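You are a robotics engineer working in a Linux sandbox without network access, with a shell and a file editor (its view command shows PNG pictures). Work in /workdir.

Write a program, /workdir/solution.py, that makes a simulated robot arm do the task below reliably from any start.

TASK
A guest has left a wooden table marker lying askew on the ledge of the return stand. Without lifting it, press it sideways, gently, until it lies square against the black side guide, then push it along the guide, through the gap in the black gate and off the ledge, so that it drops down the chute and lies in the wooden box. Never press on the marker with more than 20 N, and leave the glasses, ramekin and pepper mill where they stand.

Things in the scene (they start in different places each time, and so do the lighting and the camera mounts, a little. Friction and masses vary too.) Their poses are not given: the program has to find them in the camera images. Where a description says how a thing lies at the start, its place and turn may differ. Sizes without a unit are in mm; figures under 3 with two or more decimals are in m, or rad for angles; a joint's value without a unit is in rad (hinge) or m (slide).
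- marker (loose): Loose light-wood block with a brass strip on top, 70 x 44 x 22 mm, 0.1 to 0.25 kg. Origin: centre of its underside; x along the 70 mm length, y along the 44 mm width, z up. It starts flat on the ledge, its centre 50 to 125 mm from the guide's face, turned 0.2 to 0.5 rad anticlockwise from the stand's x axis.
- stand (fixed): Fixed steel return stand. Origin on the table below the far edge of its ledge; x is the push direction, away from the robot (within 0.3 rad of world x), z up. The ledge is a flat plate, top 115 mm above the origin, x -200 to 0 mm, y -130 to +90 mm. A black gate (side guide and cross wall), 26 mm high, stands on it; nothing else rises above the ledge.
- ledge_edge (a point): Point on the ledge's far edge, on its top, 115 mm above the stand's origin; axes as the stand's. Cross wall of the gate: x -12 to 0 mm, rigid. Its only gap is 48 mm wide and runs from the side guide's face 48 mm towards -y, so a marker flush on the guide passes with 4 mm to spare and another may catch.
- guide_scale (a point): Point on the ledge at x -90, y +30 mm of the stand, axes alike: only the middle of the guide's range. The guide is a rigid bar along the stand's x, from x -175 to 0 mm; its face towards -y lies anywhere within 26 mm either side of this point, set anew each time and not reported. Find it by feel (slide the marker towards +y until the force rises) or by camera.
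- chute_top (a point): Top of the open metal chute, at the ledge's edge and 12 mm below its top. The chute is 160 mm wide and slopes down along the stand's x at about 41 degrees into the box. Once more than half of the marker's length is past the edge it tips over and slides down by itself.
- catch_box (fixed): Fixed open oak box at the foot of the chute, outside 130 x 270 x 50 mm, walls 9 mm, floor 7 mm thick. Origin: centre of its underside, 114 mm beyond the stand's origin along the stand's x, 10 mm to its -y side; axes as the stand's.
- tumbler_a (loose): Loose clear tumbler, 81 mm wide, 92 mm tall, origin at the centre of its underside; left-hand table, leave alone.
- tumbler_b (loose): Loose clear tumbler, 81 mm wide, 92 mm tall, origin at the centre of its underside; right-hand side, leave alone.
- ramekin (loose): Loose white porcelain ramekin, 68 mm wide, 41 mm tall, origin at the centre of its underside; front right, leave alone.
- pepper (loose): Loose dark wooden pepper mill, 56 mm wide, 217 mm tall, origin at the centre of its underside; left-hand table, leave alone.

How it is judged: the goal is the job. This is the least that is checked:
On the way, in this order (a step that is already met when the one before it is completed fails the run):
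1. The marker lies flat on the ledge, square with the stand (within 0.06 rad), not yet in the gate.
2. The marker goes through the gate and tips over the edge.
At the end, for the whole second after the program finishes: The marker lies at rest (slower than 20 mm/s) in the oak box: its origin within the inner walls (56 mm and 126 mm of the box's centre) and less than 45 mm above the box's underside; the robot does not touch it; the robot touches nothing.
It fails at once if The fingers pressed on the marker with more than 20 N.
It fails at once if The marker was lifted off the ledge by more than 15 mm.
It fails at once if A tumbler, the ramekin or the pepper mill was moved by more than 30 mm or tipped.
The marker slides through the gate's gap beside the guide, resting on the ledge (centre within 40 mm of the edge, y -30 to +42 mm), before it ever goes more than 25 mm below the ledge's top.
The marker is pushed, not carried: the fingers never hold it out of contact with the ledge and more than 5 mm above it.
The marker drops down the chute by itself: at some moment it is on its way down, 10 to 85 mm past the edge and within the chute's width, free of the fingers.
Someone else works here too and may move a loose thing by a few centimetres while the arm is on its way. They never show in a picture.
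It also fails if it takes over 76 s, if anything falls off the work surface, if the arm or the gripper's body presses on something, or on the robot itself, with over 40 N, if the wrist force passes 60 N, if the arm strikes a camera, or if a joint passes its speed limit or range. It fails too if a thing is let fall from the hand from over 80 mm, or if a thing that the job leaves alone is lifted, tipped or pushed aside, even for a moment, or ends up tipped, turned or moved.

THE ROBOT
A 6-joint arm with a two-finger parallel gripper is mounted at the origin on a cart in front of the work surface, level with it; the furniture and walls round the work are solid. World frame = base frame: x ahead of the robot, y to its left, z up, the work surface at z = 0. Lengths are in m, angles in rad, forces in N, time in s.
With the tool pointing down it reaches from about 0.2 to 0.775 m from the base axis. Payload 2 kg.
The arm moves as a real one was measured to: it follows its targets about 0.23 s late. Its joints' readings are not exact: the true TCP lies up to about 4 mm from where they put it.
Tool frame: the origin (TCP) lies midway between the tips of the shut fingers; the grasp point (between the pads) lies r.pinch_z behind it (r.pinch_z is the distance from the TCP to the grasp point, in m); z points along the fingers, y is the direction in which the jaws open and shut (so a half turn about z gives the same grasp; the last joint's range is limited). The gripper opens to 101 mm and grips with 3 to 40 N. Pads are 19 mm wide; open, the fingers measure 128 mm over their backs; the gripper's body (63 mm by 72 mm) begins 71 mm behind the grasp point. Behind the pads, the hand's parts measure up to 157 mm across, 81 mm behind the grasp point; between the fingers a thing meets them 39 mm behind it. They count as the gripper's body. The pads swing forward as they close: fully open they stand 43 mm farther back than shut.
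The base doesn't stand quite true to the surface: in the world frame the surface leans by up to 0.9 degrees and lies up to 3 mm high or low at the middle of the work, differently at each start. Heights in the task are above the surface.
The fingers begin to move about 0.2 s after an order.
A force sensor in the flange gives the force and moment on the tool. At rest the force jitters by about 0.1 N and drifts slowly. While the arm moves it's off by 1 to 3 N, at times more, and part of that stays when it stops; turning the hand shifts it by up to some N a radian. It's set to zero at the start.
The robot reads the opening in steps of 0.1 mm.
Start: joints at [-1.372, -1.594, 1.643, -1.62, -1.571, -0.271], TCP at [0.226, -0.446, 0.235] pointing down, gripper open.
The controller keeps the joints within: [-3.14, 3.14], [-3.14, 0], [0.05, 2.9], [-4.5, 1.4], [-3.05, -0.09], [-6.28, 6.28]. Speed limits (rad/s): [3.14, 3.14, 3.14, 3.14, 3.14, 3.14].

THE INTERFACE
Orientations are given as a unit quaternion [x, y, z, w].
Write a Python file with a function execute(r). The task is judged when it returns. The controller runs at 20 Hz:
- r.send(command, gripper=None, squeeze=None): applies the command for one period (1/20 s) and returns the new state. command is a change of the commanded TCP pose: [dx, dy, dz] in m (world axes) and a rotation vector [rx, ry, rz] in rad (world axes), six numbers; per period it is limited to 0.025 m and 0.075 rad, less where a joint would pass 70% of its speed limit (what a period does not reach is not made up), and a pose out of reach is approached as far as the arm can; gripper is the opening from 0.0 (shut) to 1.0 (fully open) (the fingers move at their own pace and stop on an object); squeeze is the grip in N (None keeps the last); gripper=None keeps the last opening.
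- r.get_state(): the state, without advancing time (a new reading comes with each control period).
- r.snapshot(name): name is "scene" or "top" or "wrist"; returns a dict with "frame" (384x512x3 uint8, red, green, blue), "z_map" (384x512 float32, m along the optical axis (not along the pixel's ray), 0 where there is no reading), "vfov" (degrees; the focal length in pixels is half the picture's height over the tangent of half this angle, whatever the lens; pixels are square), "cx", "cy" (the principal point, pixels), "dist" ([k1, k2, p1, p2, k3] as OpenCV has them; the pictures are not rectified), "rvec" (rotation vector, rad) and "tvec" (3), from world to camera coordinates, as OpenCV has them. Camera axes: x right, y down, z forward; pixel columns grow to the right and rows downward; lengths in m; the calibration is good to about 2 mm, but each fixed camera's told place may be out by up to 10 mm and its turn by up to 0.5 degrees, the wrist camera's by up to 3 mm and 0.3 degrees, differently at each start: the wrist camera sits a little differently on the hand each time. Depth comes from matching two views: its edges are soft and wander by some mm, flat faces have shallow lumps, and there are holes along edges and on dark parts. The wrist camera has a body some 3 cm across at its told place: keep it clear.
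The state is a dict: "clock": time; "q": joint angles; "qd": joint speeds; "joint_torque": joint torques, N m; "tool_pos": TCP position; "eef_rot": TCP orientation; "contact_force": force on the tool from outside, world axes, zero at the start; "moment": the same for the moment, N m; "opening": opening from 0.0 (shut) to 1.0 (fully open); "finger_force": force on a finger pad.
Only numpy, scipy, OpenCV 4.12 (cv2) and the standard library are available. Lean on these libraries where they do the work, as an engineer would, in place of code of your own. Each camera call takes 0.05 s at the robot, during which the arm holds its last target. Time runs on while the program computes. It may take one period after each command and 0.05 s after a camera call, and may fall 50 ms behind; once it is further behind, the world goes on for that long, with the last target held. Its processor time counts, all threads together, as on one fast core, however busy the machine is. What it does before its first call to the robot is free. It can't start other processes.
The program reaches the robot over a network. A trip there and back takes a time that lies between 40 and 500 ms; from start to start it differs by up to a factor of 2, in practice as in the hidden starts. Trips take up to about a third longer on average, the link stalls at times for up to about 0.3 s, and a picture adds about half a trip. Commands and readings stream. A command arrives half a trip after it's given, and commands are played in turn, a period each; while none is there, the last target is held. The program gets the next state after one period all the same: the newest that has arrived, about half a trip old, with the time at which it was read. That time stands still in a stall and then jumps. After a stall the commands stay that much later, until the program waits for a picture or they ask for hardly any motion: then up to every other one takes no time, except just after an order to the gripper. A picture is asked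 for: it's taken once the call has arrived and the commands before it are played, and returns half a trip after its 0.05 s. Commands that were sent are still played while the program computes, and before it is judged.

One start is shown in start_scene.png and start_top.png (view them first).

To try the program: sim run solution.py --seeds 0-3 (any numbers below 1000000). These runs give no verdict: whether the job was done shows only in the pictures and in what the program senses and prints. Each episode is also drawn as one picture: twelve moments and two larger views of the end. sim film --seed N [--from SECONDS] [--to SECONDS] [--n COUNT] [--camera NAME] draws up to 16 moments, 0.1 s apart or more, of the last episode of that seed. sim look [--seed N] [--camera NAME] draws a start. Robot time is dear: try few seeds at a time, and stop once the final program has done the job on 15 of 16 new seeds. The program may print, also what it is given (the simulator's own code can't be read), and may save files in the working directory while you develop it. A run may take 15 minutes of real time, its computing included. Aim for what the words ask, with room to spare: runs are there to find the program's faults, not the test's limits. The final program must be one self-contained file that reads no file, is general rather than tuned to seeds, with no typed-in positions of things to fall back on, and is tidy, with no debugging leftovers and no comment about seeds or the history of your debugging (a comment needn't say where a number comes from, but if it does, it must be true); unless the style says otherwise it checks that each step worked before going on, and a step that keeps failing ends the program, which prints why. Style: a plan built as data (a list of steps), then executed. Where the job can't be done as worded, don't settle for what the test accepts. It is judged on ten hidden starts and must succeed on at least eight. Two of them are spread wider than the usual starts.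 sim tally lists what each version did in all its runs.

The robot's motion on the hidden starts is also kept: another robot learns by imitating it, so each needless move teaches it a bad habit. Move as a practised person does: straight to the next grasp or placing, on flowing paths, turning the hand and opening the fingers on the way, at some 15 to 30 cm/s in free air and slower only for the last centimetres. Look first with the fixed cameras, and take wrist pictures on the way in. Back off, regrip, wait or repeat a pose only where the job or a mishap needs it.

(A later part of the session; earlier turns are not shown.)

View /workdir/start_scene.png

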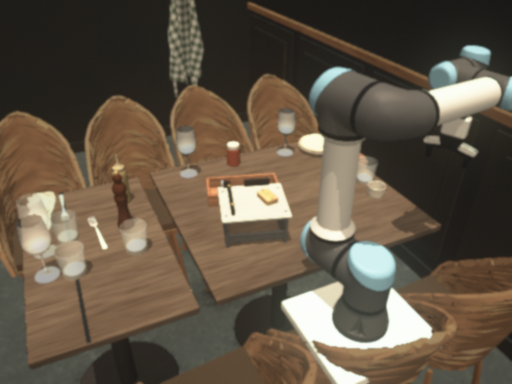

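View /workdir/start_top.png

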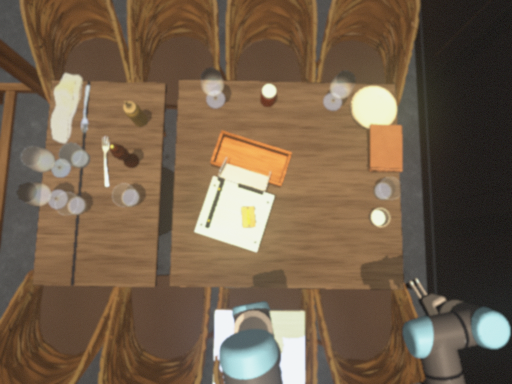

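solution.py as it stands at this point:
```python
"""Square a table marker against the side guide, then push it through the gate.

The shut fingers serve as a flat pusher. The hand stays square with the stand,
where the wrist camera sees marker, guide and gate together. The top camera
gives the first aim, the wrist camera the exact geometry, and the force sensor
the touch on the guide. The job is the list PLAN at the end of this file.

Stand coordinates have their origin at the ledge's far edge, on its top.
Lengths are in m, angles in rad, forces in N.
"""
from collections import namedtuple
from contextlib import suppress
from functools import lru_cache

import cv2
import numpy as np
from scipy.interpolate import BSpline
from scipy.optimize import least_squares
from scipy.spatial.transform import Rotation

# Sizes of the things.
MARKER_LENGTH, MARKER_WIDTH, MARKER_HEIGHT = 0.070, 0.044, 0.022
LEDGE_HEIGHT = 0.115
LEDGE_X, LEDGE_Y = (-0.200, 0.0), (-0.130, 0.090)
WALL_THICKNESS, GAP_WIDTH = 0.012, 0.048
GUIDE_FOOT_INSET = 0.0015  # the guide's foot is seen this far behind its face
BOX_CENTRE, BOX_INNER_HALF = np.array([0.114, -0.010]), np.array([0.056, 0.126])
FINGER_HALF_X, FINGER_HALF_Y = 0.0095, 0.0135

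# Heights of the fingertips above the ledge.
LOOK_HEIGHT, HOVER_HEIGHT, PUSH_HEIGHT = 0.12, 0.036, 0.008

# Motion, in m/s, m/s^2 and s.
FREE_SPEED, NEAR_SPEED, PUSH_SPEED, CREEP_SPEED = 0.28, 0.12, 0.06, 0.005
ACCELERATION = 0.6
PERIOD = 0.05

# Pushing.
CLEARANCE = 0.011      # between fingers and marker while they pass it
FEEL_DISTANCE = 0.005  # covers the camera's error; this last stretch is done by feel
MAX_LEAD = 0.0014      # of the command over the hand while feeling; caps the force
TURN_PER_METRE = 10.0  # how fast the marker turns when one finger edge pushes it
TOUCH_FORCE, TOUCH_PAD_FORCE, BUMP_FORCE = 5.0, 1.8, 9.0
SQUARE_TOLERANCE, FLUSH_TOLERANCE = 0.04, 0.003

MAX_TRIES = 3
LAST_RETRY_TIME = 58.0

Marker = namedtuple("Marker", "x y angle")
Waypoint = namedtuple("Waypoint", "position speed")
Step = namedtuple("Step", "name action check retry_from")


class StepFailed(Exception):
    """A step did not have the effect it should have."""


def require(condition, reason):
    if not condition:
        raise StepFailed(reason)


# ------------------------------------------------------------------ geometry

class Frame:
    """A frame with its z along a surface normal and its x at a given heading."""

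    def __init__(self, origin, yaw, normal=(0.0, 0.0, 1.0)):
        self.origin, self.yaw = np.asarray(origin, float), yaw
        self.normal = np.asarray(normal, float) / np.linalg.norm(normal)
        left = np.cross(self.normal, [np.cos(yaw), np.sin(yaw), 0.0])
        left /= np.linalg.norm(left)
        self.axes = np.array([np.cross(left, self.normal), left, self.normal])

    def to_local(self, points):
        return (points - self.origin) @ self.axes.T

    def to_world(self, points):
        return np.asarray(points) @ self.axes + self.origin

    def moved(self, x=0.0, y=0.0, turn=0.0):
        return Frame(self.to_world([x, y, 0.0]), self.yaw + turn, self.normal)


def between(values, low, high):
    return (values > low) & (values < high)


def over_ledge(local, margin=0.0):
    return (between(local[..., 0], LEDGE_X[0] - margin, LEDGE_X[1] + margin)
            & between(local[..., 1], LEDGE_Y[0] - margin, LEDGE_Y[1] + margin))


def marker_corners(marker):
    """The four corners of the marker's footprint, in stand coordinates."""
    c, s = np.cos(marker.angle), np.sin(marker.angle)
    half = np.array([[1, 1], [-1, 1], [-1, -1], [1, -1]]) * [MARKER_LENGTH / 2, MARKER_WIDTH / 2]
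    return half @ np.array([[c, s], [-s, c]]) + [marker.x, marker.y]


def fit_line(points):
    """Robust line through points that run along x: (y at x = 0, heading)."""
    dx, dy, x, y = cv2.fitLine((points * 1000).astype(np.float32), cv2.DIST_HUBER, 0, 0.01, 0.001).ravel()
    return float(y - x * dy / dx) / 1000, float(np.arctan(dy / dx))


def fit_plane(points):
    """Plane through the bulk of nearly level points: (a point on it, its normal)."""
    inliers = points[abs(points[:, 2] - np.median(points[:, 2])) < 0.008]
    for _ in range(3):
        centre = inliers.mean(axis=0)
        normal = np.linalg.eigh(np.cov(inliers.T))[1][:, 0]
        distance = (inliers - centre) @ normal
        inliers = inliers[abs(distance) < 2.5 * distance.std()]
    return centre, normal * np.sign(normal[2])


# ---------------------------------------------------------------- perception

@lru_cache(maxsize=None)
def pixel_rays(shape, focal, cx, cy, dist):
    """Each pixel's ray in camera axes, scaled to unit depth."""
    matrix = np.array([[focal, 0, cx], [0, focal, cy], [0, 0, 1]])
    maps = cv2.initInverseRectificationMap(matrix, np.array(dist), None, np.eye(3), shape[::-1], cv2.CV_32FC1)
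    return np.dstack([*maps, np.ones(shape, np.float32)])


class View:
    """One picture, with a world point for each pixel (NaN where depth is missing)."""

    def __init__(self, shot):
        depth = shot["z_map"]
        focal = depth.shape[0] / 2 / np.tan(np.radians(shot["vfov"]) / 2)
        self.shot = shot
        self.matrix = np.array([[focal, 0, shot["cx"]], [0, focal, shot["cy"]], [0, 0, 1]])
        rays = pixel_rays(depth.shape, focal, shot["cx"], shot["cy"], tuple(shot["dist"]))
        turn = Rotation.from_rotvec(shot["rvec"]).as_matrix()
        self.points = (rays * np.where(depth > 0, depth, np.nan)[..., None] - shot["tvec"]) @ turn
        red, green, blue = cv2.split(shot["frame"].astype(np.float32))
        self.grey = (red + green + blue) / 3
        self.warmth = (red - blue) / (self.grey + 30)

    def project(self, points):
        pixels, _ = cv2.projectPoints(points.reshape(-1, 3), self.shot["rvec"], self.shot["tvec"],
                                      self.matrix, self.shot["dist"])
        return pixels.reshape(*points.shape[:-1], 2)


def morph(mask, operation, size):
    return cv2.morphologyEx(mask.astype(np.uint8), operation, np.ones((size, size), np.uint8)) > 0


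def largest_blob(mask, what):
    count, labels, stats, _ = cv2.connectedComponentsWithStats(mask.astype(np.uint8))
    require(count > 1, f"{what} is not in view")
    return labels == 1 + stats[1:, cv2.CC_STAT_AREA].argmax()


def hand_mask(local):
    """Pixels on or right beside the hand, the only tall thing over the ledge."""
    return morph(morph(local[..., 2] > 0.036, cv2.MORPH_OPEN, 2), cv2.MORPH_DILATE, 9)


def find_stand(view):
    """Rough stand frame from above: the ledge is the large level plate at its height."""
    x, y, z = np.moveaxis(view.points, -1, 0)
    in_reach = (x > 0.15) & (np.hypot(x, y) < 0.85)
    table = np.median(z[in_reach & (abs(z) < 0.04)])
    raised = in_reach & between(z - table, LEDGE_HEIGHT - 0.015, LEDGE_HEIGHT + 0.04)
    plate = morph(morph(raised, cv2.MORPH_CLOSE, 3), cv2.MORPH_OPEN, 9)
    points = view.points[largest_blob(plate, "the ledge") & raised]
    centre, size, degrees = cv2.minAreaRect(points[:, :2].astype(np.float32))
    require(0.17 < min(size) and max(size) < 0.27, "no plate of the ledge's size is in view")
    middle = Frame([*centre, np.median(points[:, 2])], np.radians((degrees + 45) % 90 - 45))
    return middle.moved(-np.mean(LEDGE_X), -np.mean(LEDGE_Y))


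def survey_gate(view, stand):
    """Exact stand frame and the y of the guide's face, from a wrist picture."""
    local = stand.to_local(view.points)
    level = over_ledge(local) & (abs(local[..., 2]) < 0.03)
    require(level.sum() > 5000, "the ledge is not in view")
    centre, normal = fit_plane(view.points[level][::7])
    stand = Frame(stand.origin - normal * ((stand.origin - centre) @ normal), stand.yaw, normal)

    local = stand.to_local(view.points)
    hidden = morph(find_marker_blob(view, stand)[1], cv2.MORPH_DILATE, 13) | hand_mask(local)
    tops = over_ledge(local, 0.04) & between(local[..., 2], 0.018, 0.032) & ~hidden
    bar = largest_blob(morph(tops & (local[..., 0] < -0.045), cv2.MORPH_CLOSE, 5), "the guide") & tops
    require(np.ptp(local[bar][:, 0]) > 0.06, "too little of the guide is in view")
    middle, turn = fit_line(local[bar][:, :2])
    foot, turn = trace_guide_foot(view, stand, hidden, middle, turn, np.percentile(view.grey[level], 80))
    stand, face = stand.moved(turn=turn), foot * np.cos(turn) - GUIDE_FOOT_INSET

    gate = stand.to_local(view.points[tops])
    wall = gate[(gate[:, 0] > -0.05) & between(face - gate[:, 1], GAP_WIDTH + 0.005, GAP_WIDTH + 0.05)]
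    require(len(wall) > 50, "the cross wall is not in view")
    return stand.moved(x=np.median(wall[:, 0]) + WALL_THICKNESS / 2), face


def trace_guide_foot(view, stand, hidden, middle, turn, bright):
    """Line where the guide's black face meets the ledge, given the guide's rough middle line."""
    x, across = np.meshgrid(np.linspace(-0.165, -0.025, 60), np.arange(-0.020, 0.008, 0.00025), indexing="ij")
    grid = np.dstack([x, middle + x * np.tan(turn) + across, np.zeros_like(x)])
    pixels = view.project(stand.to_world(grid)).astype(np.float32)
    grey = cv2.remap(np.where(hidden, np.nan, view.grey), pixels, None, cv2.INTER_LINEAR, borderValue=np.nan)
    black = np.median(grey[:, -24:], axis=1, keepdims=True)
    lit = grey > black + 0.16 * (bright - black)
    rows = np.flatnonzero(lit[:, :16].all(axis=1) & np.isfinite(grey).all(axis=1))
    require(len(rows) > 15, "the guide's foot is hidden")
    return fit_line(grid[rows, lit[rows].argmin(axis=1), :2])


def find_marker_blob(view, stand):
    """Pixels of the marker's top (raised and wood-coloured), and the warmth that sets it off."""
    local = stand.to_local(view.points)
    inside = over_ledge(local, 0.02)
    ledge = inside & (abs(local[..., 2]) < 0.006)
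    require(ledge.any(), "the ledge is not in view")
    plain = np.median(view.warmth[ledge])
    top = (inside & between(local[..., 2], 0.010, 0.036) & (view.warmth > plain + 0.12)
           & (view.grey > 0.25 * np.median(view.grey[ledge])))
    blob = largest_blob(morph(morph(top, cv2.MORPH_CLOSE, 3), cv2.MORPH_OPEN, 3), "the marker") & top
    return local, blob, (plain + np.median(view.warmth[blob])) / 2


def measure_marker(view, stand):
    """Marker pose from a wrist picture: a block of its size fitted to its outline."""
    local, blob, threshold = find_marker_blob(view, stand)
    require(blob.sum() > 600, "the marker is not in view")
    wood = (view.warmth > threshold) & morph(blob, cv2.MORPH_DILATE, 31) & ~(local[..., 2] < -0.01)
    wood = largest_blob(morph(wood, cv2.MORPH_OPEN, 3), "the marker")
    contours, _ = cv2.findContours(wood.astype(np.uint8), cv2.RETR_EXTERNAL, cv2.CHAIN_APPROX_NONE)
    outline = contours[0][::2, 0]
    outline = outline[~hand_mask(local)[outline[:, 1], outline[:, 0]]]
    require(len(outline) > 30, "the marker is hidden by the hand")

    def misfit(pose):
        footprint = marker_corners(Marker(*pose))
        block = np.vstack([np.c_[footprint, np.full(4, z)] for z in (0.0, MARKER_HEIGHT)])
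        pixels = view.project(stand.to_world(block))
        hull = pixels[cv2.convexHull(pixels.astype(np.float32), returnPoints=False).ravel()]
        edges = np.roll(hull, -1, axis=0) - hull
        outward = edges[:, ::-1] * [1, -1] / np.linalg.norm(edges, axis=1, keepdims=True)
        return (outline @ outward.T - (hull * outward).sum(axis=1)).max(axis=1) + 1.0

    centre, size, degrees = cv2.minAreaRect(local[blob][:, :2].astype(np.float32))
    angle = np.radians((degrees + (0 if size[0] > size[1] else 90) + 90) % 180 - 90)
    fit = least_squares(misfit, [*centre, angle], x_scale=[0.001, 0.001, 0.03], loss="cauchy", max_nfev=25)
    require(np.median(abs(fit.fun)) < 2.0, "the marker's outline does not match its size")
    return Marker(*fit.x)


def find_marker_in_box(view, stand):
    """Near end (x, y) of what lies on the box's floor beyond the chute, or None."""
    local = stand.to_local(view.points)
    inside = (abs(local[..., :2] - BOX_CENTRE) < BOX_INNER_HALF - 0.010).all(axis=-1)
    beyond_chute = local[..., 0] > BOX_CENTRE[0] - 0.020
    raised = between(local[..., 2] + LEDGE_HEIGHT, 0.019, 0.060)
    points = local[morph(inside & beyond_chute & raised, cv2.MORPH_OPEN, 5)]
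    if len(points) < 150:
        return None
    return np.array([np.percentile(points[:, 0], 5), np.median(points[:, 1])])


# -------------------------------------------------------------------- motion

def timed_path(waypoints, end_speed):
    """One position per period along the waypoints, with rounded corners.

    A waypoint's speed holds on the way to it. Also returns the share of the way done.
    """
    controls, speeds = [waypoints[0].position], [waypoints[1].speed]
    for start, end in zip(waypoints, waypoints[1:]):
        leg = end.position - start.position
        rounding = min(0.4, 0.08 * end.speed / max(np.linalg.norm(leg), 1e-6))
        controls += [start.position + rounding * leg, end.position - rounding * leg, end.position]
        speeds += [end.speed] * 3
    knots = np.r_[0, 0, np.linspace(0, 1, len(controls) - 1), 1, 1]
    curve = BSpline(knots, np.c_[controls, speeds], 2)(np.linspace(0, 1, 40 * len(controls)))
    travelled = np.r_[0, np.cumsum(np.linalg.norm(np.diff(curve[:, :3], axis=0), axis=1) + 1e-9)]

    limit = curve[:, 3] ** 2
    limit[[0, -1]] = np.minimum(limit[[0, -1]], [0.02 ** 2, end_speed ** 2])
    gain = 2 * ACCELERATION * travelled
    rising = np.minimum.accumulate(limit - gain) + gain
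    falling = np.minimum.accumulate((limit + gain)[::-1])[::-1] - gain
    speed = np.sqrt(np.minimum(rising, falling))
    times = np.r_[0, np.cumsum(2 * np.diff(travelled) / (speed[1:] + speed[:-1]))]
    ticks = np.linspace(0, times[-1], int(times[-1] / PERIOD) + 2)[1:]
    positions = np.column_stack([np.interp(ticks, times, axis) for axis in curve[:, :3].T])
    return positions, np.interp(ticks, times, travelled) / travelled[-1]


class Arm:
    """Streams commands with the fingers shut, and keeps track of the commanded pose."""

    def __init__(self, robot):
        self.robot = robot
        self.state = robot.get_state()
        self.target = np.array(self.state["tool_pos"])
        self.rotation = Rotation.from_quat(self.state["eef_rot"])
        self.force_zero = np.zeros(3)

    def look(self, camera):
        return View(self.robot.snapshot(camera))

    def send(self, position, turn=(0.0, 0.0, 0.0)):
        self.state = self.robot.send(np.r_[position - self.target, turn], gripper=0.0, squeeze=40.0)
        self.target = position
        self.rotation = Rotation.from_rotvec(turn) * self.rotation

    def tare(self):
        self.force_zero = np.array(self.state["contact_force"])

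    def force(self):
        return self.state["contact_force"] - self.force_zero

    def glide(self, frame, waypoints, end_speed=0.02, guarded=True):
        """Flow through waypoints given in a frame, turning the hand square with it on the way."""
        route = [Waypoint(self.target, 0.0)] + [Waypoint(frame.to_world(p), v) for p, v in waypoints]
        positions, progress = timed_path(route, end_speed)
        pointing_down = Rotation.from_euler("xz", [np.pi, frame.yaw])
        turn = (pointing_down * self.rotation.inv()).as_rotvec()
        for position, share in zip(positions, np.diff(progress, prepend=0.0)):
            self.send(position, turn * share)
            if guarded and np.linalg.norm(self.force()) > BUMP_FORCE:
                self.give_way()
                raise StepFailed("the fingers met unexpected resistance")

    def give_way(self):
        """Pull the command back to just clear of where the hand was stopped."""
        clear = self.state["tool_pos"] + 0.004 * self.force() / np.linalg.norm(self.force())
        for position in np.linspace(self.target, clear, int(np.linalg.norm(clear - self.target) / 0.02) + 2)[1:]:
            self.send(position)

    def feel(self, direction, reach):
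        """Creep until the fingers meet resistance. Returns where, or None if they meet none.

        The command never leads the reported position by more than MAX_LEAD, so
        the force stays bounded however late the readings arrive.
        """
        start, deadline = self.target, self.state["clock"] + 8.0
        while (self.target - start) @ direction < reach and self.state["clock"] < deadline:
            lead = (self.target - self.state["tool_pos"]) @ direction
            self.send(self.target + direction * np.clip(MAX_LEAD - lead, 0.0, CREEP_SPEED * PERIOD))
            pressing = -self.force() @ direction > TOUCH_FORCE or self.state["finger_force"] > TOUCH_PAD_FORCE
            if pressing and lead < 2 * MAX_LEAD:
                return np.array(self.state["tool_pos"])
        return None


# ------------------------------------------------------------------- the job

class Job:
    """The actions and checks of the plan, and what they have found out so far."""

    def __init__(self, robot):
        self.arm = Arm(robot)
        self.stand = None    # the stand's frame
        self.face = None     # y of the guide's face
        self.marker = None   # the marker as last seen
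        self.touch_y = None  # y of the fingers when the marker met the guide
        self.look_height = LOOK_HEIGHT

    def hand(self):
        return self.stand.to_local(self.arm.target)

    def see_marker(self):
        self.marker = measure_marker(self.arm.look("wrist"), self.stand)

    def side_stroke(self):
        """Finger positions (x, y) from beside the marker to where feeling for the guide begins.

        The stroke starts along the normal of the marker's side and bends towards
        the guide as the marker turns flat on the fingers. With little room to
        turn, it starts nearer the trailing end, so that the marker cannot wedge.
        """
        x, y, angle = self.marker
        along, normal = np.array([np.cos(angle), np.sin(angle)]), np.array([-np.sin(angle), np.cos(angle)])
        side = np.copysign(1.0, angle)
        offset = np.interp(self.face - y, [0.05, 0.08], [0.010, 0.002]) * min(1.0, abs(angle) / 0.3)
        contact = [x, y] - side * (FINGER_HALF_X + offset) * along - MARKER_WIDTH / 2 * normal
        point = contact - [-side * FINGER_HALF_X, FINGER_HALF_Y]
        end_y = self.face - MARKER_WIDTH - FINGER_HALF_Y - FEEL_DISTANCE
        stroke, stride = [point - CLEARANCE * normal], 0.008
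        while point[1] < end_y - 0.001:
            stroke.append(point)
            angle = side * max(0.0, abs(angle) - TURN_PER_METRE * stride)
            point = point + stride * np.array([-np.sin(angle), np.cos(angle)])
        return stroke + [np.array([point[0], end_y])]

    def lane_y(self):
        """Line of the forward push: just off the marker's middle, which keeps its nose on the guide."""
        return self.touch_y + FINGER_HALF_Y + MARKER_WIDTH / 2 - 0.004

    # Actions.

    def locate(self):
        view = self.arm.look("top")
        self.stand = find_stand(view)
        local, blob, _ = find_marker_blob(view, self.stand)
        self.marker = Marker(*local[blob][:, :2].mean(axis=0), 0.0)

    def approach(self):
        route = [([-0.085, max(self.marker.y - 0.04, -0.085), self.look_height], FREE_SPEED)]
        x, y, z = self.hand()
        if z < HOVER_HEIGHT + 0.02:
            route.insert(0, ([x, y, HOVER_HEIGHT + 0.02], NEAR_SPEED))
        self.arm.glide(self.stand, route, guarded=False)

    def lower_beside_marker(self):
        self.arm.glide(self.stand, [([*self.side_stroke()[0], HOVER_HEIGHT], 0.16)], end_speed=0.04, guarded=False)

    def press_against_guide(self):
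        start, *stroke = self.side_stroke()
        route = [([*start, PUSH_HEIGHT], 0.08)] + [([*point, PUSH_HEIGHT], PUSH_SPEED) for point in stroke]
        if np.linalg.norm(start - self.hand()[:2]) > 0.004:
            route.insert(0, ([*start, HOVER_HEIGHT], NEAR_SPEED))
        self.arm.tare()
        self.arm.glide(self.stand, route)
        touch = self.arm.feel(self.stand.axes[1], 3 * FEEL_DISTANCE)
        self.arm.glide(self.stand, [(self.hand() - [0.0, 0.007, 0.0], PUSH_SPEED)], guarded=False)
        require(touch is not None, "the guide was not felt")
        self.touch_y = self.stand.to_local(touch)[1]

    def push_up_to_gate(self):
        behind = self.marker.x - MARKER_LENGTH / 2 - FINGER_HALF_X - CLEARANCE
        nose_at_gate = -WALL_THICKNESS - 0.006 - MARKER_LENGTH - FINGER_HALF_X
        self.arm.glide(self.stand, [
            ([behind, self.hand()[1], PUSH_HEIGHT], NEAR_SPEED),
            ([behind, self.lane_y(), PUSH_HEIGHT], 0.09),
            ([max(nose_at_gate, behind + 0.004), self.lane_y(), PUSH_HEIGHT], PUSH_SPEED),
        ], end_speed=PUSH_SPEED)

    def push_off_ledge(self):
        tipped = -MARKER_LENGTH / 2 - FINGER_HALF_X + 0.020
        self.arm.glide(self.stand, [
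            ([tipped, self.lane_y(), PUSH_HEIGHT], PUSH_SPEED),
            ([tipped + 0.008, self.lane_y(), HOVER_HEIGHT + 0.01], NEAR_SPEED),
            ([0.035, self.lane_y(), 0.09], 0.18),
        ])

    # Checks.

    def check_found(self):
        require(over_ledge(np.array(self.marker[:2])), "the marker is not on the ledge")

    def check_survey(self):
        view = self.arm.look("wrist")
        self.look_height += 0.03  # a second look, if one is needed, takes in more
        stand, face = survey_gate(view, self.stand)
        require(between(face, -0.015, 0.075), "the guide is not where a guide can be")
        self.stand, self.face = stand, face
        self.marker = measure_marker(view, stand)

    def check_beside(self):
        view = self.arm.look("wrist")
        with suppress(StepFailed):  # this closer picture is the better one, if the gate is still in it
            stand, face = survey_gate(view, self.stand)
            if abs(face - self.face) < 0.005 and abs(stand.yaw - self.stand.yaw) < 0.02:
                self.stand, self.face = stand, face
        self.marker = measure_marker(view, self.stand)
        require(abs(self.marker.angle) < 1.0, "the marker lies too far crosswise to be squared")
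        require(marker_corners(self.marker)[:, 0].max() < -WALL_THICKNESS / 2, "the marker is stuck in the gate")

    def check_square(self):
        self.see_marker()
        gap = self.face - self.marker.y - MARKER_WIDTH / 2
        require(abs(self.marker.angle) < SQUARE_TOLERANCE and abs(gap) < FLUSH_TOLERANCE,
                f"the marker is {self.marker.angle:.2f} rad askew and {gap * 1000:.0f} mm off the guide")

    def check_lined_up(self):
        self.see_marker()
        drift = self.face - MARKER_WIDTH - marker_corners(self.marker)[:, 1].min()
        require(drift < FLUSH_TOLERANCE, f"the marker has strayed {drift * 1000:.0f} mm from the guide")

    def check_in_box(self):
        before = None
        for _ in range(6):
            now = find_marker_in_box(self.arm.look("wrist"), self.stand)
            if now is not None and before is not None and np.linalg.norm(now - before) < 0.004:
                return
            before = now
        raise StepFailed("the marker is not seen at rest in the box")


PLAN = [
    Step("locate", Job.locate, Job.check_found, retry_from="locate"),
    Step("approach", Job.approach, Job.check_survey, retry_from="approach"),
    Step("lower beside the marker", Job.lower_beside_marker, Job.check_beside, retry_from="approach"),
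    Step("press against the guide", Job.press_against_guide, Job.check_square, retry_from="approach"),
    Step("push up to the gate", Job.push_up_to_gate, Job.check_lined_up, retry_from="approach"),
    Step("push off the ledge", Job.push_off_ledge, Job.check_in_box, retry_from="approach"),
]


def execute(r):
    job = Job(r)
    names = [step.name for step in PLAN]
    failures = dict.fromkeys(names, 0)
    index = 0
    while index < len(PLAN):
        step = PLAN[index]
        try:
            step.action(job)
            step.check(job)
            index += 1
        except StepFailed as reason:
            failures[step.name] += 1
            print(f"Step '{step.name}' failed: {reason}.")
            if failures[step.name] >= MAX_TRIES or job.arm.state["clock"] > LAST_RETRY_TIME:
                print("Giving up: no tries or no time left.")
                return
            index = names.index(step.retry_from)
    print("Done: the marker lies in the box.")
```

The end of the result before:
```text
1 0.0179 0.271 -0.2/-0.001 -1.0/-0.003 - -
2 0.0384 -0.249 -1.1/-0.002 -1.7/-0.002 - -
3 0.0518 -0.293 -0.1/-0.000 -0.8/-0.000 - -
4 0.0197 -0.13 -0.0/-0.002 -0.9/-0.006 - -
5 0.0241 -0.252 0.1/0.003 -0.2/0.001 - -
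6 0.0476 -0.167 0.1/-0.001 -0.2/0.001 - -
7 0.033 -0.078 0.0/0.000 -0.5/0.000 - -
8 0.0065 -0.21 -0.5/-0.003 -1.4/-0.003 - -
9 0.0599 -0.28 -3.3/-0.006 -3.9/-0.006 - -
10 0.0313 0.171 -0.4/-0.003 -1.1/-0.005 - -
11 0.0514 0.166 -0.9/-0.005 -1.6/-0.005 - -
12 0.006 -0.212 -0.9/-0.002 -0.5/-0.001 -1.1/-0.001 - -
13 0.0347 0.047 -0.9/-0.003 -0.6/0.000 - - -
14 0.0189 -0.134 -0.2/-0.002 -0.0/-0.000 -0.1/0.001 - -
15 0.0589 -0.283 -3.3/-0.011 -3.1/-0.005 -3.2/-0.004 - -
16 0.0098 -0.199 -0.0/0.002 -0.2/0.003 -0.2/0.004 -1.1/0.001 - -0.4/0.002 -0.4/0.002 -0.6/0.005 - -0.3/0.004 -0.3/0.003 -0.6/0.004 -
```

```bash
cd /workdir; sed -i 's/abs(face - self.face) < 0.005/abs(face - self.face) < 0.007/' solution.py; cat solution.py dev/rec.py dev/tail.py dev/fail.py > dev/x.py; sim run dev/x.py --seeds 12; sed -n '1,50p;150,200p;290,480p' solution.py
```

```text
seed 12: ran (22.33 s)
  peaks (forces smoothed over 0.04 s; joint_speed as a share of its limit): {'wrist_N': 6.53, 'joint_speed': 0.2}
  printed:
    0.0 check_found m -119.0 -61.6 0.000 
    2.1 check_survey m -106.7 -69.6 0.335 face 0.00984795296527831 stand [ 0.577 -0.033  0.12 ] -0.199
    2.9 check_beside m -107.3 -70.0 0.336 pad 0.0 F 1.5
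    Step 'press against the guide' failed: the fingers met unexpected resistance.
    5.2 check_survey m -108.1 -61.1 0.270 face 0.009998536567762843 stand [ 0.577 -0.033  0.12 ] -0.195
    6.3 check_beside m -108.0 -61.7 0.266 pad 0.0 F 2.7
    9.9 check_square m -105.2 -12.3 0.001 pad 3.4 F 5.9 gap 0.4 touch_err -0.7 xoff 2.9
    12.0 check_lined_up m -64.3 -11.6 -0.004 pad 0.2 F 2.2
    Step 'push up to the gate' failed: forced.
    13.3 check_survey m -51.1 -11.5 -0.001 face 0.009837645308667847 stand [ 0.576 -0.033  0.12 ] -0.196
    14.6 check_beside m -53.0 -12.0 0.003 pad 0.0 F 3.2
    17.3 check_square m -53.6 -12.1 0.002 pad 3.3 F 7.8 gap -0.2 touch_err -0.2 xoff -0.6
    18.5 check_lined_up m -52.8 -11.8 0.000 pad 0.0 F 2.9
    20.7 check_in_box m -52.8 -11.8 0.000 pad 0.3 F 2.2
    Done: the marker lies in the box.
    saved 17
seed 12 drawn, picture: /workdir/pics/film_24_12.png
1 run
"""Square a table marker against the side guide, then push it through the gate.

The shut fingers serve as a flat pusher. The hand stays square with the stand,
where the wrist camera sees marker, guide and gate together. The top camera
gives the first aim, the wrist camera the exact geometry, and the force sensor
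the touch on the guide. The job is the list PLAN at the end of this file.

Stand coordinates have their origin at the ledge's far edge, on its top.
Lengths are in m, angles in rad, forces in N.
"""
from collections import namedtuple
from contextlib import suppress
from functools import lru_cache

import cv2
import numpy as np
from scipy.interpolate import BSpline
from scipy.optimize import least_squares
from scipy.spatial.transform import Rotation

# Sizes of the things.
MARKER_LENGTH, MARKER_WIDTH, MARKER_HEIGHT = 0.070, 0.044, 0.022
LEDGE_HEIGHT = 0.115
LEDGE_X, LEDGE_Y = (-0.200, 0.0), (-0.130, 0.090)
WALL_THICKNESS, GAP_WIDTH = 0.012, 0.048
GUIDE_FOOT_INSET = 0.0015  # the guide's foot is seen this far behind its face
BOX_CENTRE, BOX_INNER_HALF = np.array([0.114, -0.010]), np.array([0.056, 0.126])
FINGER_HALF_X, FINGER_HALF_Y = 0.0095, 0.0135

# Heights of the fingertips above the ledge.
LOOK_HEIGHT, HOVER_HEIGHT, PUSH_HEIGHT = 0.12, 0.036, 0.008

# Motion, in m/s, m/s^2 and s.
FREE_SPEED, NEAR_SPEED, PUSH_SPEED, CREEP_SPEED = 0.28, 0.12, 0.06, 0.005
ACCELERATION = 0.6
PERIOD = 0.05

# Pushing.
CLEARANCE = 0.011      # between fingers and marker while they pass it
FEEL_DISTANCE = 0.005  # covers the camera's error; this last stretch is done by feel
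MAX_LEAD = 0.0014      # of the command over the hand while feeling; caps the force
TURN_PER_METRE = 10.0  # how fast the marker turns when one finger edge pushes it
TOUCH_FORCE, TOUCH_PAD_FORCE, BUMP_FORCE = 5.0, 1.8, 9.0
SQUARE_TOLERANCE, FLUSH_TOLERANCE = 0.04, 0.003

MAX_TRIES = 3
LAST_RETRY_TIME = 58.0

Marker = namedtuple("Marker", "x y angle")
Waypoint = namedtuple("Waypoint", "position speed")
    return cv2.morphologyEx(mask.astype(np.uint8), operation, np.ones((size, size), np.uint8)) > 0


def largest_blob(mask, what):
    count, labels, stats, _ = cv2.connectedComponentsWithStats(mask.astype(np.uint8))
    require(count > 1, f"{what} is not in view")
    return labels == 1 + stats[1:, cv2.CC_STAT_AREA].argmax()


def hand_mask(local):
    """Pixels on or right beside the hand, the only tall thing over the ledge."""
    return morph(morph(local[..., 2] > 0.036, cv2.MORPH_OPEN, 2), cv2.MORPH_DILATE, 9)


def find_stand(view):
    """Rough stand frame from above: the ledge is the large level plate at its height."""
    x, y, z = np.moveaxis(view.points, -1, 0)
    in_reach = (x > 0.15) & (np.hypot(x, y) < 0.85)
    table = np.median(z[in_reach & (abs(z) < 0.04)])
    raised = in_reach & between(z - table, LEDGE_HEIGHT - 0.015, LEDGE_HEIGHT + 0.04)
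    plate = morph(morph(raised, cv2.MORPH_CLOSE, 3), cv2.MORPH_OPEN, 9)
    points = view.points[largest_blob(plate, "the ledge") & raised]
    centre, size, degrees = cv2.minAreaRect(points[:, :2].astype(np.float32))
    require(0.17 < min(size) and max(size) < 0.27, "no plate of the ledge's size is in view")
    middle = Frame([*centre, np.median(points[:, 2])], np.radians((degrees + 45) % 90 - 45))
    return middle.moved(-np.mean(LEDGE_X), -np.mean(LEDGE_Y))


def survey_gate(view, stand):
    """Exact stand frame and the y of the guide's face, from a wrist picture."""
    local = stand.to_local(view.points)
    level = over_ledge(local) & (abs(local[..., 2]) < 0.03)
    require(level.sum() > 5000, "the ledge is not in view")
    centre, normal = fit_plane(view.points[level][::7])
    stand = Frame(stand.origin - normal * ((stand.origin - centre) @ normal), stand.yaw, normal)

    local = stand.to_local(view.points)
    hidden = morph(find_marker_blob(view, stand)[1], cv2.MORPH_DILATE, 13) | hand_mask(local)
    tops = over_ledge(local, 0.04) & between(local[..., 2], 0.018, 0.032) & ~hidden
    bar = largest_blob(morph(tops & (local[..., 0] < -0.045), cv2.MORPH_CLOSE, 5), "the guide") & tops
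    require(np.ptp(local[bar][:, 0]) > 0.06, "too little of the guide is in view")
    middle, turn = fit_line(local[bar][:, :2])
    foot, turn = trace_guide_foot(view, stand, hidden, middle, turn, np.percentile(view.grey[level], 80))
    stand, face = stand.moved(turn=turn), foot * np.cos(turn) - GUIDE_FOOT_INSET

    gate = stand.to_local(view.points[tops])
    wall = gate[(gate[:, 0] > -0.05) & between(face - gate[:, 1], GAP_WIDTH + 0.005, GAP_WIDTH + 0.05)]
    require(len(wall) > 50, "the cross wall is not in view")
    return stand.moved(x=np.median(wall[:, 0]) + WALL_THICKNESS / 2), face


    ticks = np.linspace(0, times[-1], int(times[-1] / PERIOD) + 2)[1:]
    positions = np.column_stack([np.interp(ticks, times, axis) for axis in curve[:, :3].T])
    return positions, np.interp(ticks, times, travelled) / travelled[-1]


class Arm:
    """Streams commands with the fingers shut, and keeps track of the commanded pose."""

    def __init__(self, robot):
        self.robot = robot
        self.state = robot.get_state()
        self.target = np.array(self.state["tool_pos"])
        self.rotation = Rotation.from_quat(self.state["eef_rot"])
        self.force_zero = np.zeros(3)

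    def look(self, camera):
        return View(self.robot.snapshot(camera))

    def send(self, position, turn=(0.0, 0.0, 0.0)):
        self.state = self.robot.send(np.r_[position - self.target, turn], gripper=0.0, squeeze=40.0)
        self.target = position
        self.rotation = Rotation.from_rotvec(turn) * self.rotation

    def tare(self):
        self.force_zero = np.array(self.state["contact_force"])

    def force(self):
        return self.state["contact_force"] - self.force_zero

    def glide(self, frame, waypoints, end_speed=0.02, guarded=True):
        """Flow through waypoints given in a frame, turning the hand square with it on the way."""
        route = [Waypoint(self.target, 0.0)] + [Waypoint(frame.to_world(p), v) for p, v in waypoints]
        positions, progress = timed_path(route, end_speed)
        pointing_down = Rotation.from_euler("xz", [np.pi, frame.yaw])
        turn = (pointing_down * self.rotation.inv()).as_rotvec()
        for position, share in zip(positions, np.diff(progress, prepend=0.0)):
            self.send(position, turn * share)
            if guarded and np.linalg.norm(self.force()) > BUMP_FORCE:
                self.give_way()
                raise StepFailed("the fingers met unexpected resistance")

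    def give_way(self):
        """Pull the command back to just clear of where the hand was stopped."""
        clear = self.state["tool_pos"] + 0.004 * self.force() / np.linalg.norm(self.force())
        for position in np.linspace(self.target, clear, int(np.linalg.norm(clear - self.target) / 0.02) + 2)[1:]:
            self.send(position)

    def feel(self, direction, reach):
        """Creep until the fingers meet resistance. Returns where, or None if they meet none.

        The command never leads the reported position by more than MAX_LEAD, so
        the force stays bounded however late the readings arrive.
        """
        start, deadline = self.target, self.state["clock"] + 8.0
        while (self.target - start) @ direction < reach and self.state["clock"] < deadline:
            lead = (self.target - self.state["tool_pos"]) @ direction
            self.send(self.target + direction * np.clip(MAX_LEAD - lead, 0.0, CREEP_SPEED * PERIOD))
            pressing = -self.force() @ direction > TOUCH_FORCE or self.state["finger_force"] > TOUCH_PAD_FORCE
            if pressing and lead < 2 * MAX_LEAD:
                return np.array(self.state["tool_pos"])
        return None


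# ------------------------------------------------------------------- the job

class Job:
    """The actions and checks of the plan, and what they have found out so far."""

    def __init__(self, robot):
        self.arm = Arm(robot)
        self.stand = None    # the stand's frame
        self.face = None     # y of the guide's face
        self.marker = None   # the marker as last seen
        self.touch_y = None  # y of the fingers when the marker met the guide
        self.look_height = LOOK_HEIGHT

    def hand(self):
        return self.stand.to_local(self.arm.target)

    def see_marker(self):
        self.marker = measure_marker(self.arm.look("wrist"), self.stand)

    def side_stroke(self):
        """Finger positions (x, y) from beside the marker to where feeling for the guide begins.

        The stroke starts along the normal of the marker's side and bends towards
        the guide as the marker turns flat on the fingers. With little room to
        turn, it starts nearer the trailing end, so that the marker cannot wedge.
        """
        x, y, angle = self.marker
        along, normal = np.array([np.cos(angle), np.sin(angle)]), np.array([-np.sin(angle), np.cos(angle)])
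        side = np.copysign(1.0, angle)
        offset = np.interp(self.face - y, [0.05, 0.08], [0.010, 0.002]) * min(1.0, abs(angle) / 0.3)
        contact = [x, y] - side * (FINGER_HALF_X + offset) * along - MARKER_WIDTH / 2 * normal
        point = contact - [-side * FINGER_HALF_X, FINGER_HALF_Y]
        end_y = self.face - MARKER_WIDTH - FINGER_HALF_Y - FEEL_DISTANCE
        stroke, stride = [point - CLEARANCE * normal], 0.008
        while point[1] < end_y - 0.001:
            stroke.append(point)
            angle = side * max(0.0, abs(angle) - TURN_PER_METRE * stride)
            point = point + stride * np.array([-np.sin(angle), np.cos(angle)])
        return stroke + [np.array([point[0], end_y])]

    def lane_y(self):
        """Line of the forward push: just off the marker's middle, which keeps its nose on the guide."""
        return self.touch_y + FINGER_HALF_Y + MARKER_WIDTH / 2 - 0.004

    # Actions.

    def locate(self):
        view = self.arm.look("top")
        self.stand = find_stand(view)
        local, blob, _ = find_marker_blob(view, self.stand)
        self.marker = Marker(*local[blob][:, :2].mean(axis=0), 0.0)

    def approach(self):
        route = [([-0.085, max(self.marker.y - 0.04, -0.085), self.look_height], FREE_SPEED)]
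        x, y, z = self.hand()
        if z < HOVER_HEIGHT + 0.02:
            route.insert(0, ([x, y, HOVER_HEIGHT + 0.02], NEAR_SPEED))
        self.arm.glide(self.stand, route, guarded=False)

    def lower_beside_marker(self):
        self.arm.glide(self.stand, [([*self.side_stroke()[0], HOVER_HEIGHT], 0.16)], end_speed=0.04, guarded=False)

    def press_against_guide(self):
        start, *stroke = self.side_stroke()
        route = [([*start, PUSH_HEIGHT], 0.08)] + [([*point, PUSH_HEIGHT], PUSH_SPEED) for point in stroke]
        if np.linalg.norm(start - self.hand()[:2]) > 0.004:
            route.insert(0, ([*start, HOVER_HEIGHT], NEAR_SPEED))
        self.arm.tare()
        self.arm.glide(self.stand, route)
        touch = self.arm.feel(self.stand.axes[1], 3 * FEEL_DISTANCE)
        self.arm.glide(self.stand, [(self.hand() - [0.0, 0.007, 0.0], PUSH_SPEED)], guarded=False)
        require(touch is not None, "the guide was not felt")
        self.touch_y = self.stand.to_local(touch)[1]

    def push_up_to_gate(self):
        behind = self.marker.x - MARKER_LENGTH / 2 - FINGER_HALF_X - CLEARANCE
        nose_at_gate = -WALL_THICKNESS - 0.006 - MARKER_LENGTH - FINGER_HALF_X
        self.arm.glide(self.stand, [
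            ([behind, self.hand()[1], PUSH_HEIGHT], NEAR_SPEED),
            ([behind, self.lane_y(), PUSH_HEIGHT], 0.09),
            ([max(nose_at_gate, behind + 0.004), self.lane_y(), PUSH_HEIGHT], PUSH_SPEED),
        ], end_speed=PUSH_SPEED)

    def push_off_ledge(self):
        tipped = -MARKER_LENGTH / 2 - FINGER_HALF_X + 0.020
        self.arm.glide(self.stand, [
            ([tipped, self.lane_y(), PUSH_HEIGHT], PUSH_SPEED),
            ([tipped + 0.008, self.lane_y(), HOVER_HEIGHT + 0.01], NEAR_SPEED),
            ([0.035, self.lane_y(), 0.09], 0.18),
        ])

    # Checks.

    def check_found(self):
        require(over_ledge(np.array(self.marker[:2])), "the marker is not on the ledge")

    def check_survey(self):
        view = self.arm.look("wrist")
        self.look_height += 0.03  # a second look, if one is needed, takes in more
        stand, face = survey_gate(view, self.stand)
        require(between(face, -0.015, 0.075), "the guide is not where a guide can be")
        self.stand, self.face = stand, face
        self.marker = measure_marker(view, stand)

    def check_beside(self):
        view = self.arm.look("wrist")
        with suppress(StepFailed):  # this closer picture is the better one, if the gate is still in it
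            stand, face = survey_gate(view, self.stand)
            if abs(face - self.face) < 0.007 and abs(stand.yaw - self.stand.yaw) < 0.02:
                self.stand, self.face = stand, face
        self.marker = measure_marker(view, self.stand)
        require(abs(self.marker.angle) < 1.0, "the marker lies too far crosswise to be squared")
        require(marker_corners(self.marker)[:, 0].max() < -WALL_THICKNESS / 2, "the marker is stuck in the gate")

    def check_square(self):
        self.see_marker()
        gap = self.face - self.marker.y - MARKER_WIDTH / 2
        require(abs(self.marker.angle) < SQUARE_TOLERANCE and abs(gap) < FLUSH_TOLERANCE,
                f"the marker is {self.marker.angle:.2f} rad askew and {gap * 1000:.0f} mm off the guide")

    def check_lined_up(self):
        self.see_marker()
        drift = self.face - MARKER_WIDTH - marker_corners(self.marker)[:, 1].min()
        require(drift < FLUSH_TOLERANCE, f"the marker has strayed {drift * 1000:.0f} mm from the guide")

    def check_in_box(self):
        before = None
        for _ in range(6):
```

```bash
cd /workdir; sim run solution.py --seeds 100-115 | grep -v -e "printed:" | sed 's/(forces smoothed.*limit)//'
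```

```text
seed 100: ran (13.25 s)
  peaks : {'wrist_N': 6.94, 'joint_speed': 0.21}
    Done: the marker lies in the box.
seed 101: ran (13.81 s)
  peaks : {'wrist_N': 7.01, 'joint_speed': 0.18}
    Done: the marker lies in the box.
seed 102: ran (13.1 s)
  peaks : {'wrist_N': 7.4, 'joint_speed': 0.19}
    Done: the marker lies in the box.
seed 103: ran (13.13 s)
  peaks : {'wrist_N': 7.16, 'joint_speed': 0.2}
    Done: the marker lies in the box.
seed 104: ran (12.54 s)
  peaks : {'wrist_N': 6.47, 'joint_speed': 0.2}
    Done: the marker lies in the box.
seed 105: ran (14.37 s, 0.05 s of it while the program computed)
  peaks : {'wrist_N': 6.25, 'joint_speed': 0.2}
    Done: the marker lies in the box.
seed 106: ran (12.38 s)
  peaks : {'wrist_N': 6.15, 'joint_speed': 0.19}
    Done: the marker lies in the box.
seed 107: ran (13.14 s)
  peaks : {'wrist_N': 7.12, 'joint_speed': 0.19}
    Done: the marker lies in the box.
seed 108: ran (12.36 s)
  peaks : {'wrist_N': 6.36, 'joint_speed': 0.19}
    Done: the marker lies in the box.
seed 109: ran (13.5 s)
  peaks : {'wrist_N': 6.11, 'joint_speed': 0.2}
    Done: the marker lies in the box.
seed 110: ran (13.28 s, 0.05 s of it while the program computed)
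  peaks : {'wrist_N': 6.42, 'joint_speed': 0.19}
    Done: the marker lies in the box.
seed 111: ran (12.94 s)
  peaks : {'wrist_N': 7.07, 'joint_speed': 0.18}
    Done: the marker lies in the box.
seed 112: ran (13.46 s)
  peaks : {'wrist_N': 7.53, 'joint_speed': 0.24}
    Done: the marker lies in the box.
seed 113: ran (13.47 s)
  peaks : {'wrist_N': 6.92, 'joint_speed': 0.18}
    Done: the marker lies in the box.
seed 114: ran (12.89 s)
  peaks : {'wrist_N': 6.69, 'joint_speed': 0.2}
    Done: the marker lies in the box.
seed 115: ran (12.97 s)
  peaks : {'wrist_N': 6.8, 'joint_speed': 0.19}
    Done: the marker lies in the box.
seed 100 drawn, picture: /workdir/pics/film_40_100.png
seed 101 drawn, picture: /workdir/pics/film_40_101.png
seed 102 drawn, picture: /workdir/pics/film_40_102.png
seed 103 drawn, picture: /workdir/pics/film_40_103.png
seed 104 drawn, picture: /workdir/pics/film_40_104.png
seed 105 drawn, picture: /workdir/pics/film_40_105.png
seed 106 drawn, picture: /workdir/pics/film_40_106.png
seed 107 drawn, picture: /workdir/pics/film_40_107.png
seed 108 drawn, picture: /workdir/pics/film_40_108.png
seed 109 drawn, picture: /workdir/pics/film_40_109.png
seed 110 drawn, picture: /workdir/pics/film_40_110.png
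seed 111 drawn, picture: /workdir/pics/film_40_111.png
seed 112 drawn, picture: /workdir/pics/film_40_112.png
seed 113 drawn, picture: /workdir/pics/film_40_113.png
seed 114 drawn, picture: /workdir/pics/film_40_114.png
seed 115 drawn, picture: /workdir/pics/film_40_115.png
16 run
```

```bash
cd /workdir; python3 -c "
import cv2,numpy as np
a=[cv2.resize(cv2.imread(f'pics/film_40_{s}.png')[675:],None,fx=.45,fy=.45,interpolation=cv2.INTER_AREA) for s in range(100,116)]
cv2.imwrite('dev/a.png',np.vstack([np.hstack(a[i:i+4]) for i in range(0,16,4)]))"; sim film --seed 112 --from 3 --to 12.5 --n 16 --camera wrist; sim tally; rm -rf __pycache__
```

View /workdir/dev/a.png

```text
picture: /workdir/pics/part_0_112.png
version 1, dev/grab.py: 4 runs, on seeds 0-3; peak wrist force 0 N, highest fall 0 mm, largest shift of a thing to be left alone 0 mm
version 2, dev/ex.py: 2 runs, on seeds 1-2; peak wrist force 0 N, highest fall 0 mm, largest shift of a thing to be left alone 0 mm
version 3, dev/x.py: 1 runs, on seeds 3; peak wrist force 11 N, highest fall 19 mm, largest shift of a thing to be left alone 0 mm
version 4, dev/x.py: 3 runs, on seeds 0-2; peak wrist force 6 N, highest fall 19 mm, largest shift of a thing to be left alone 0 mm
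version 5, dev/x.py: 8 runs, on seeds 4-11; peak wrist force 8 N, highest fall 22 mm, largest shift of a thing to be left alone 0 mm
version 6, dev/x.py: 2 runs, on seeds 3,10; peak wrist force 7 N, highest fall 19 mm, largest shift of a thing to be left alone 0 mm
version 7, dev/x.py: 2 runs, on seeds 5,11; peak wrist force 8 N, highest fall 22 mm, largest shift of a thing to be left alone 0 mm
version 8, dev/x.py: 1 runs, on seeds 12; peak wrist force 6 N, highest fall 0 mm, largest shift of a thing to be left alone 0 mm
version 9, dev/x.py: 1 runs, on seeds 12; peak wrist force 6 N, highest fall 22 mm, largest shift of a thing to be left alone 0 mm
version 10, solution.py as it stands: 16 runs, on seeds 100-115; peak wrist force 8 N, highest fall 23 mm, largest shift of a thing to be left alone 0 mm
```

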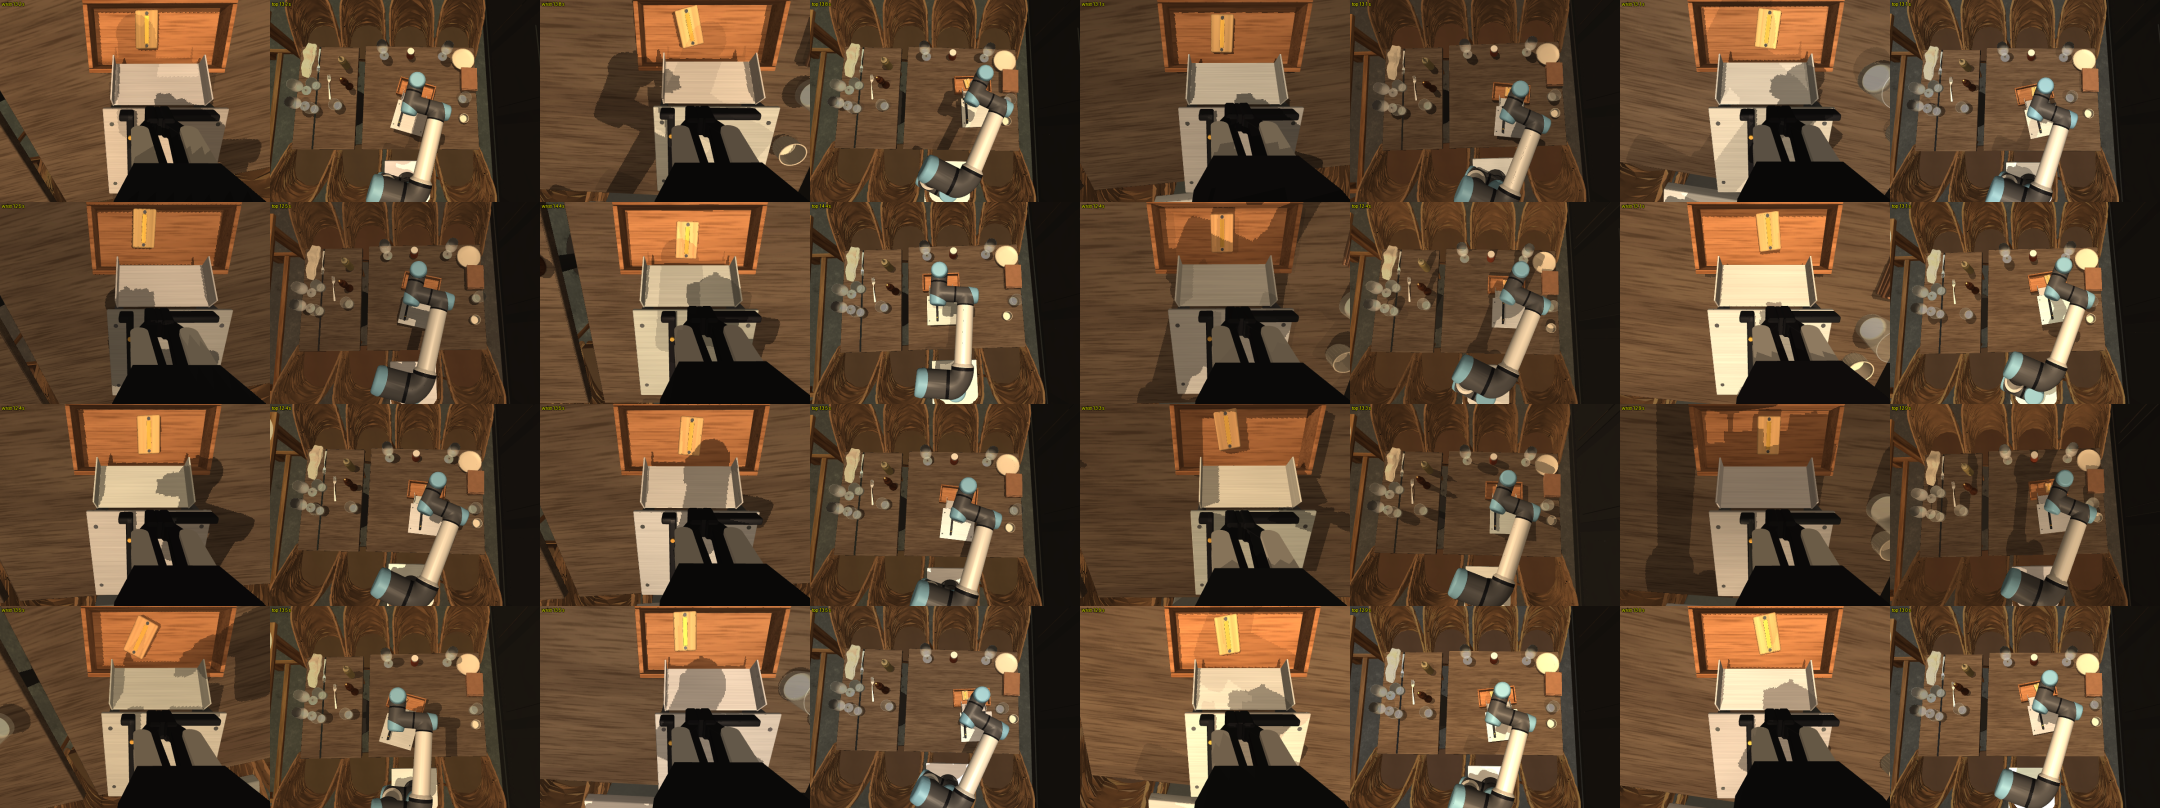

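View /workdir/pics/part_0_112.png

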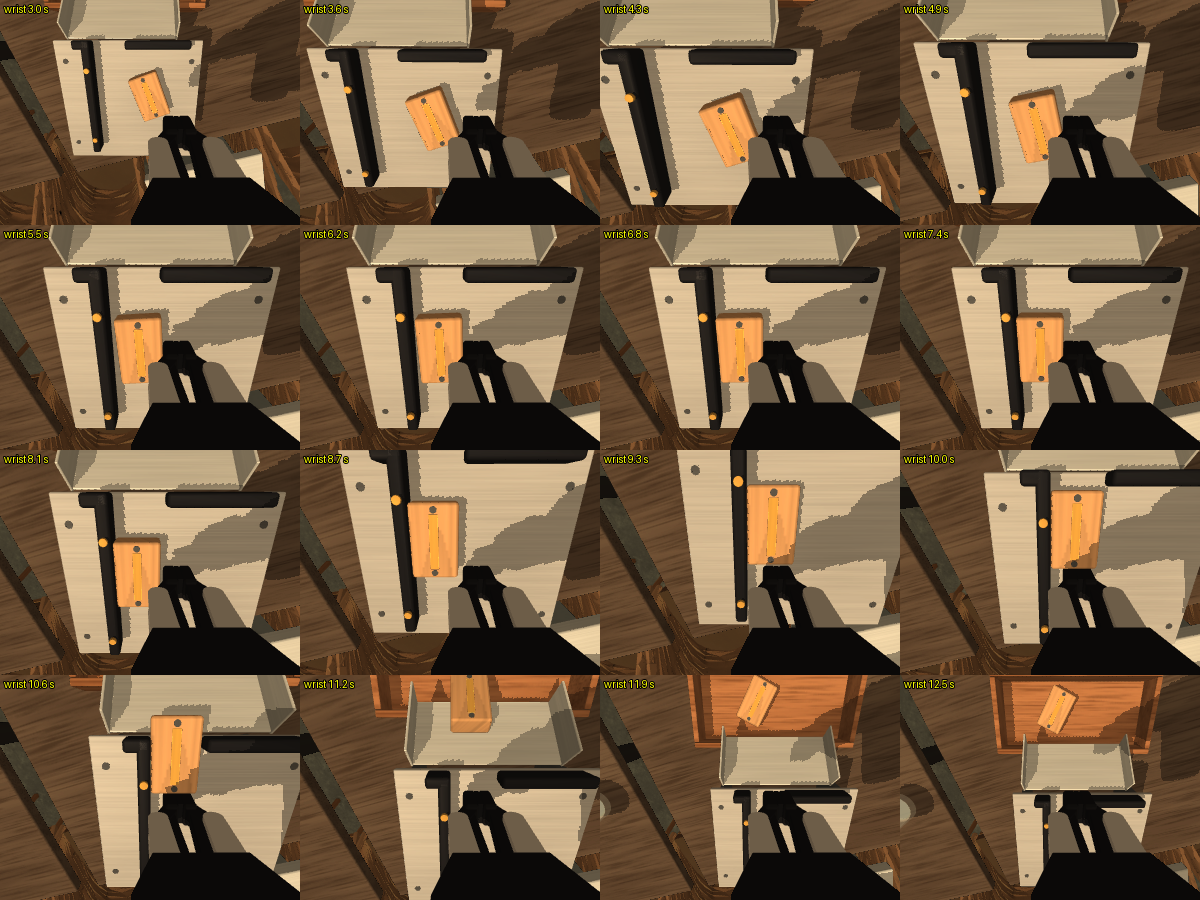

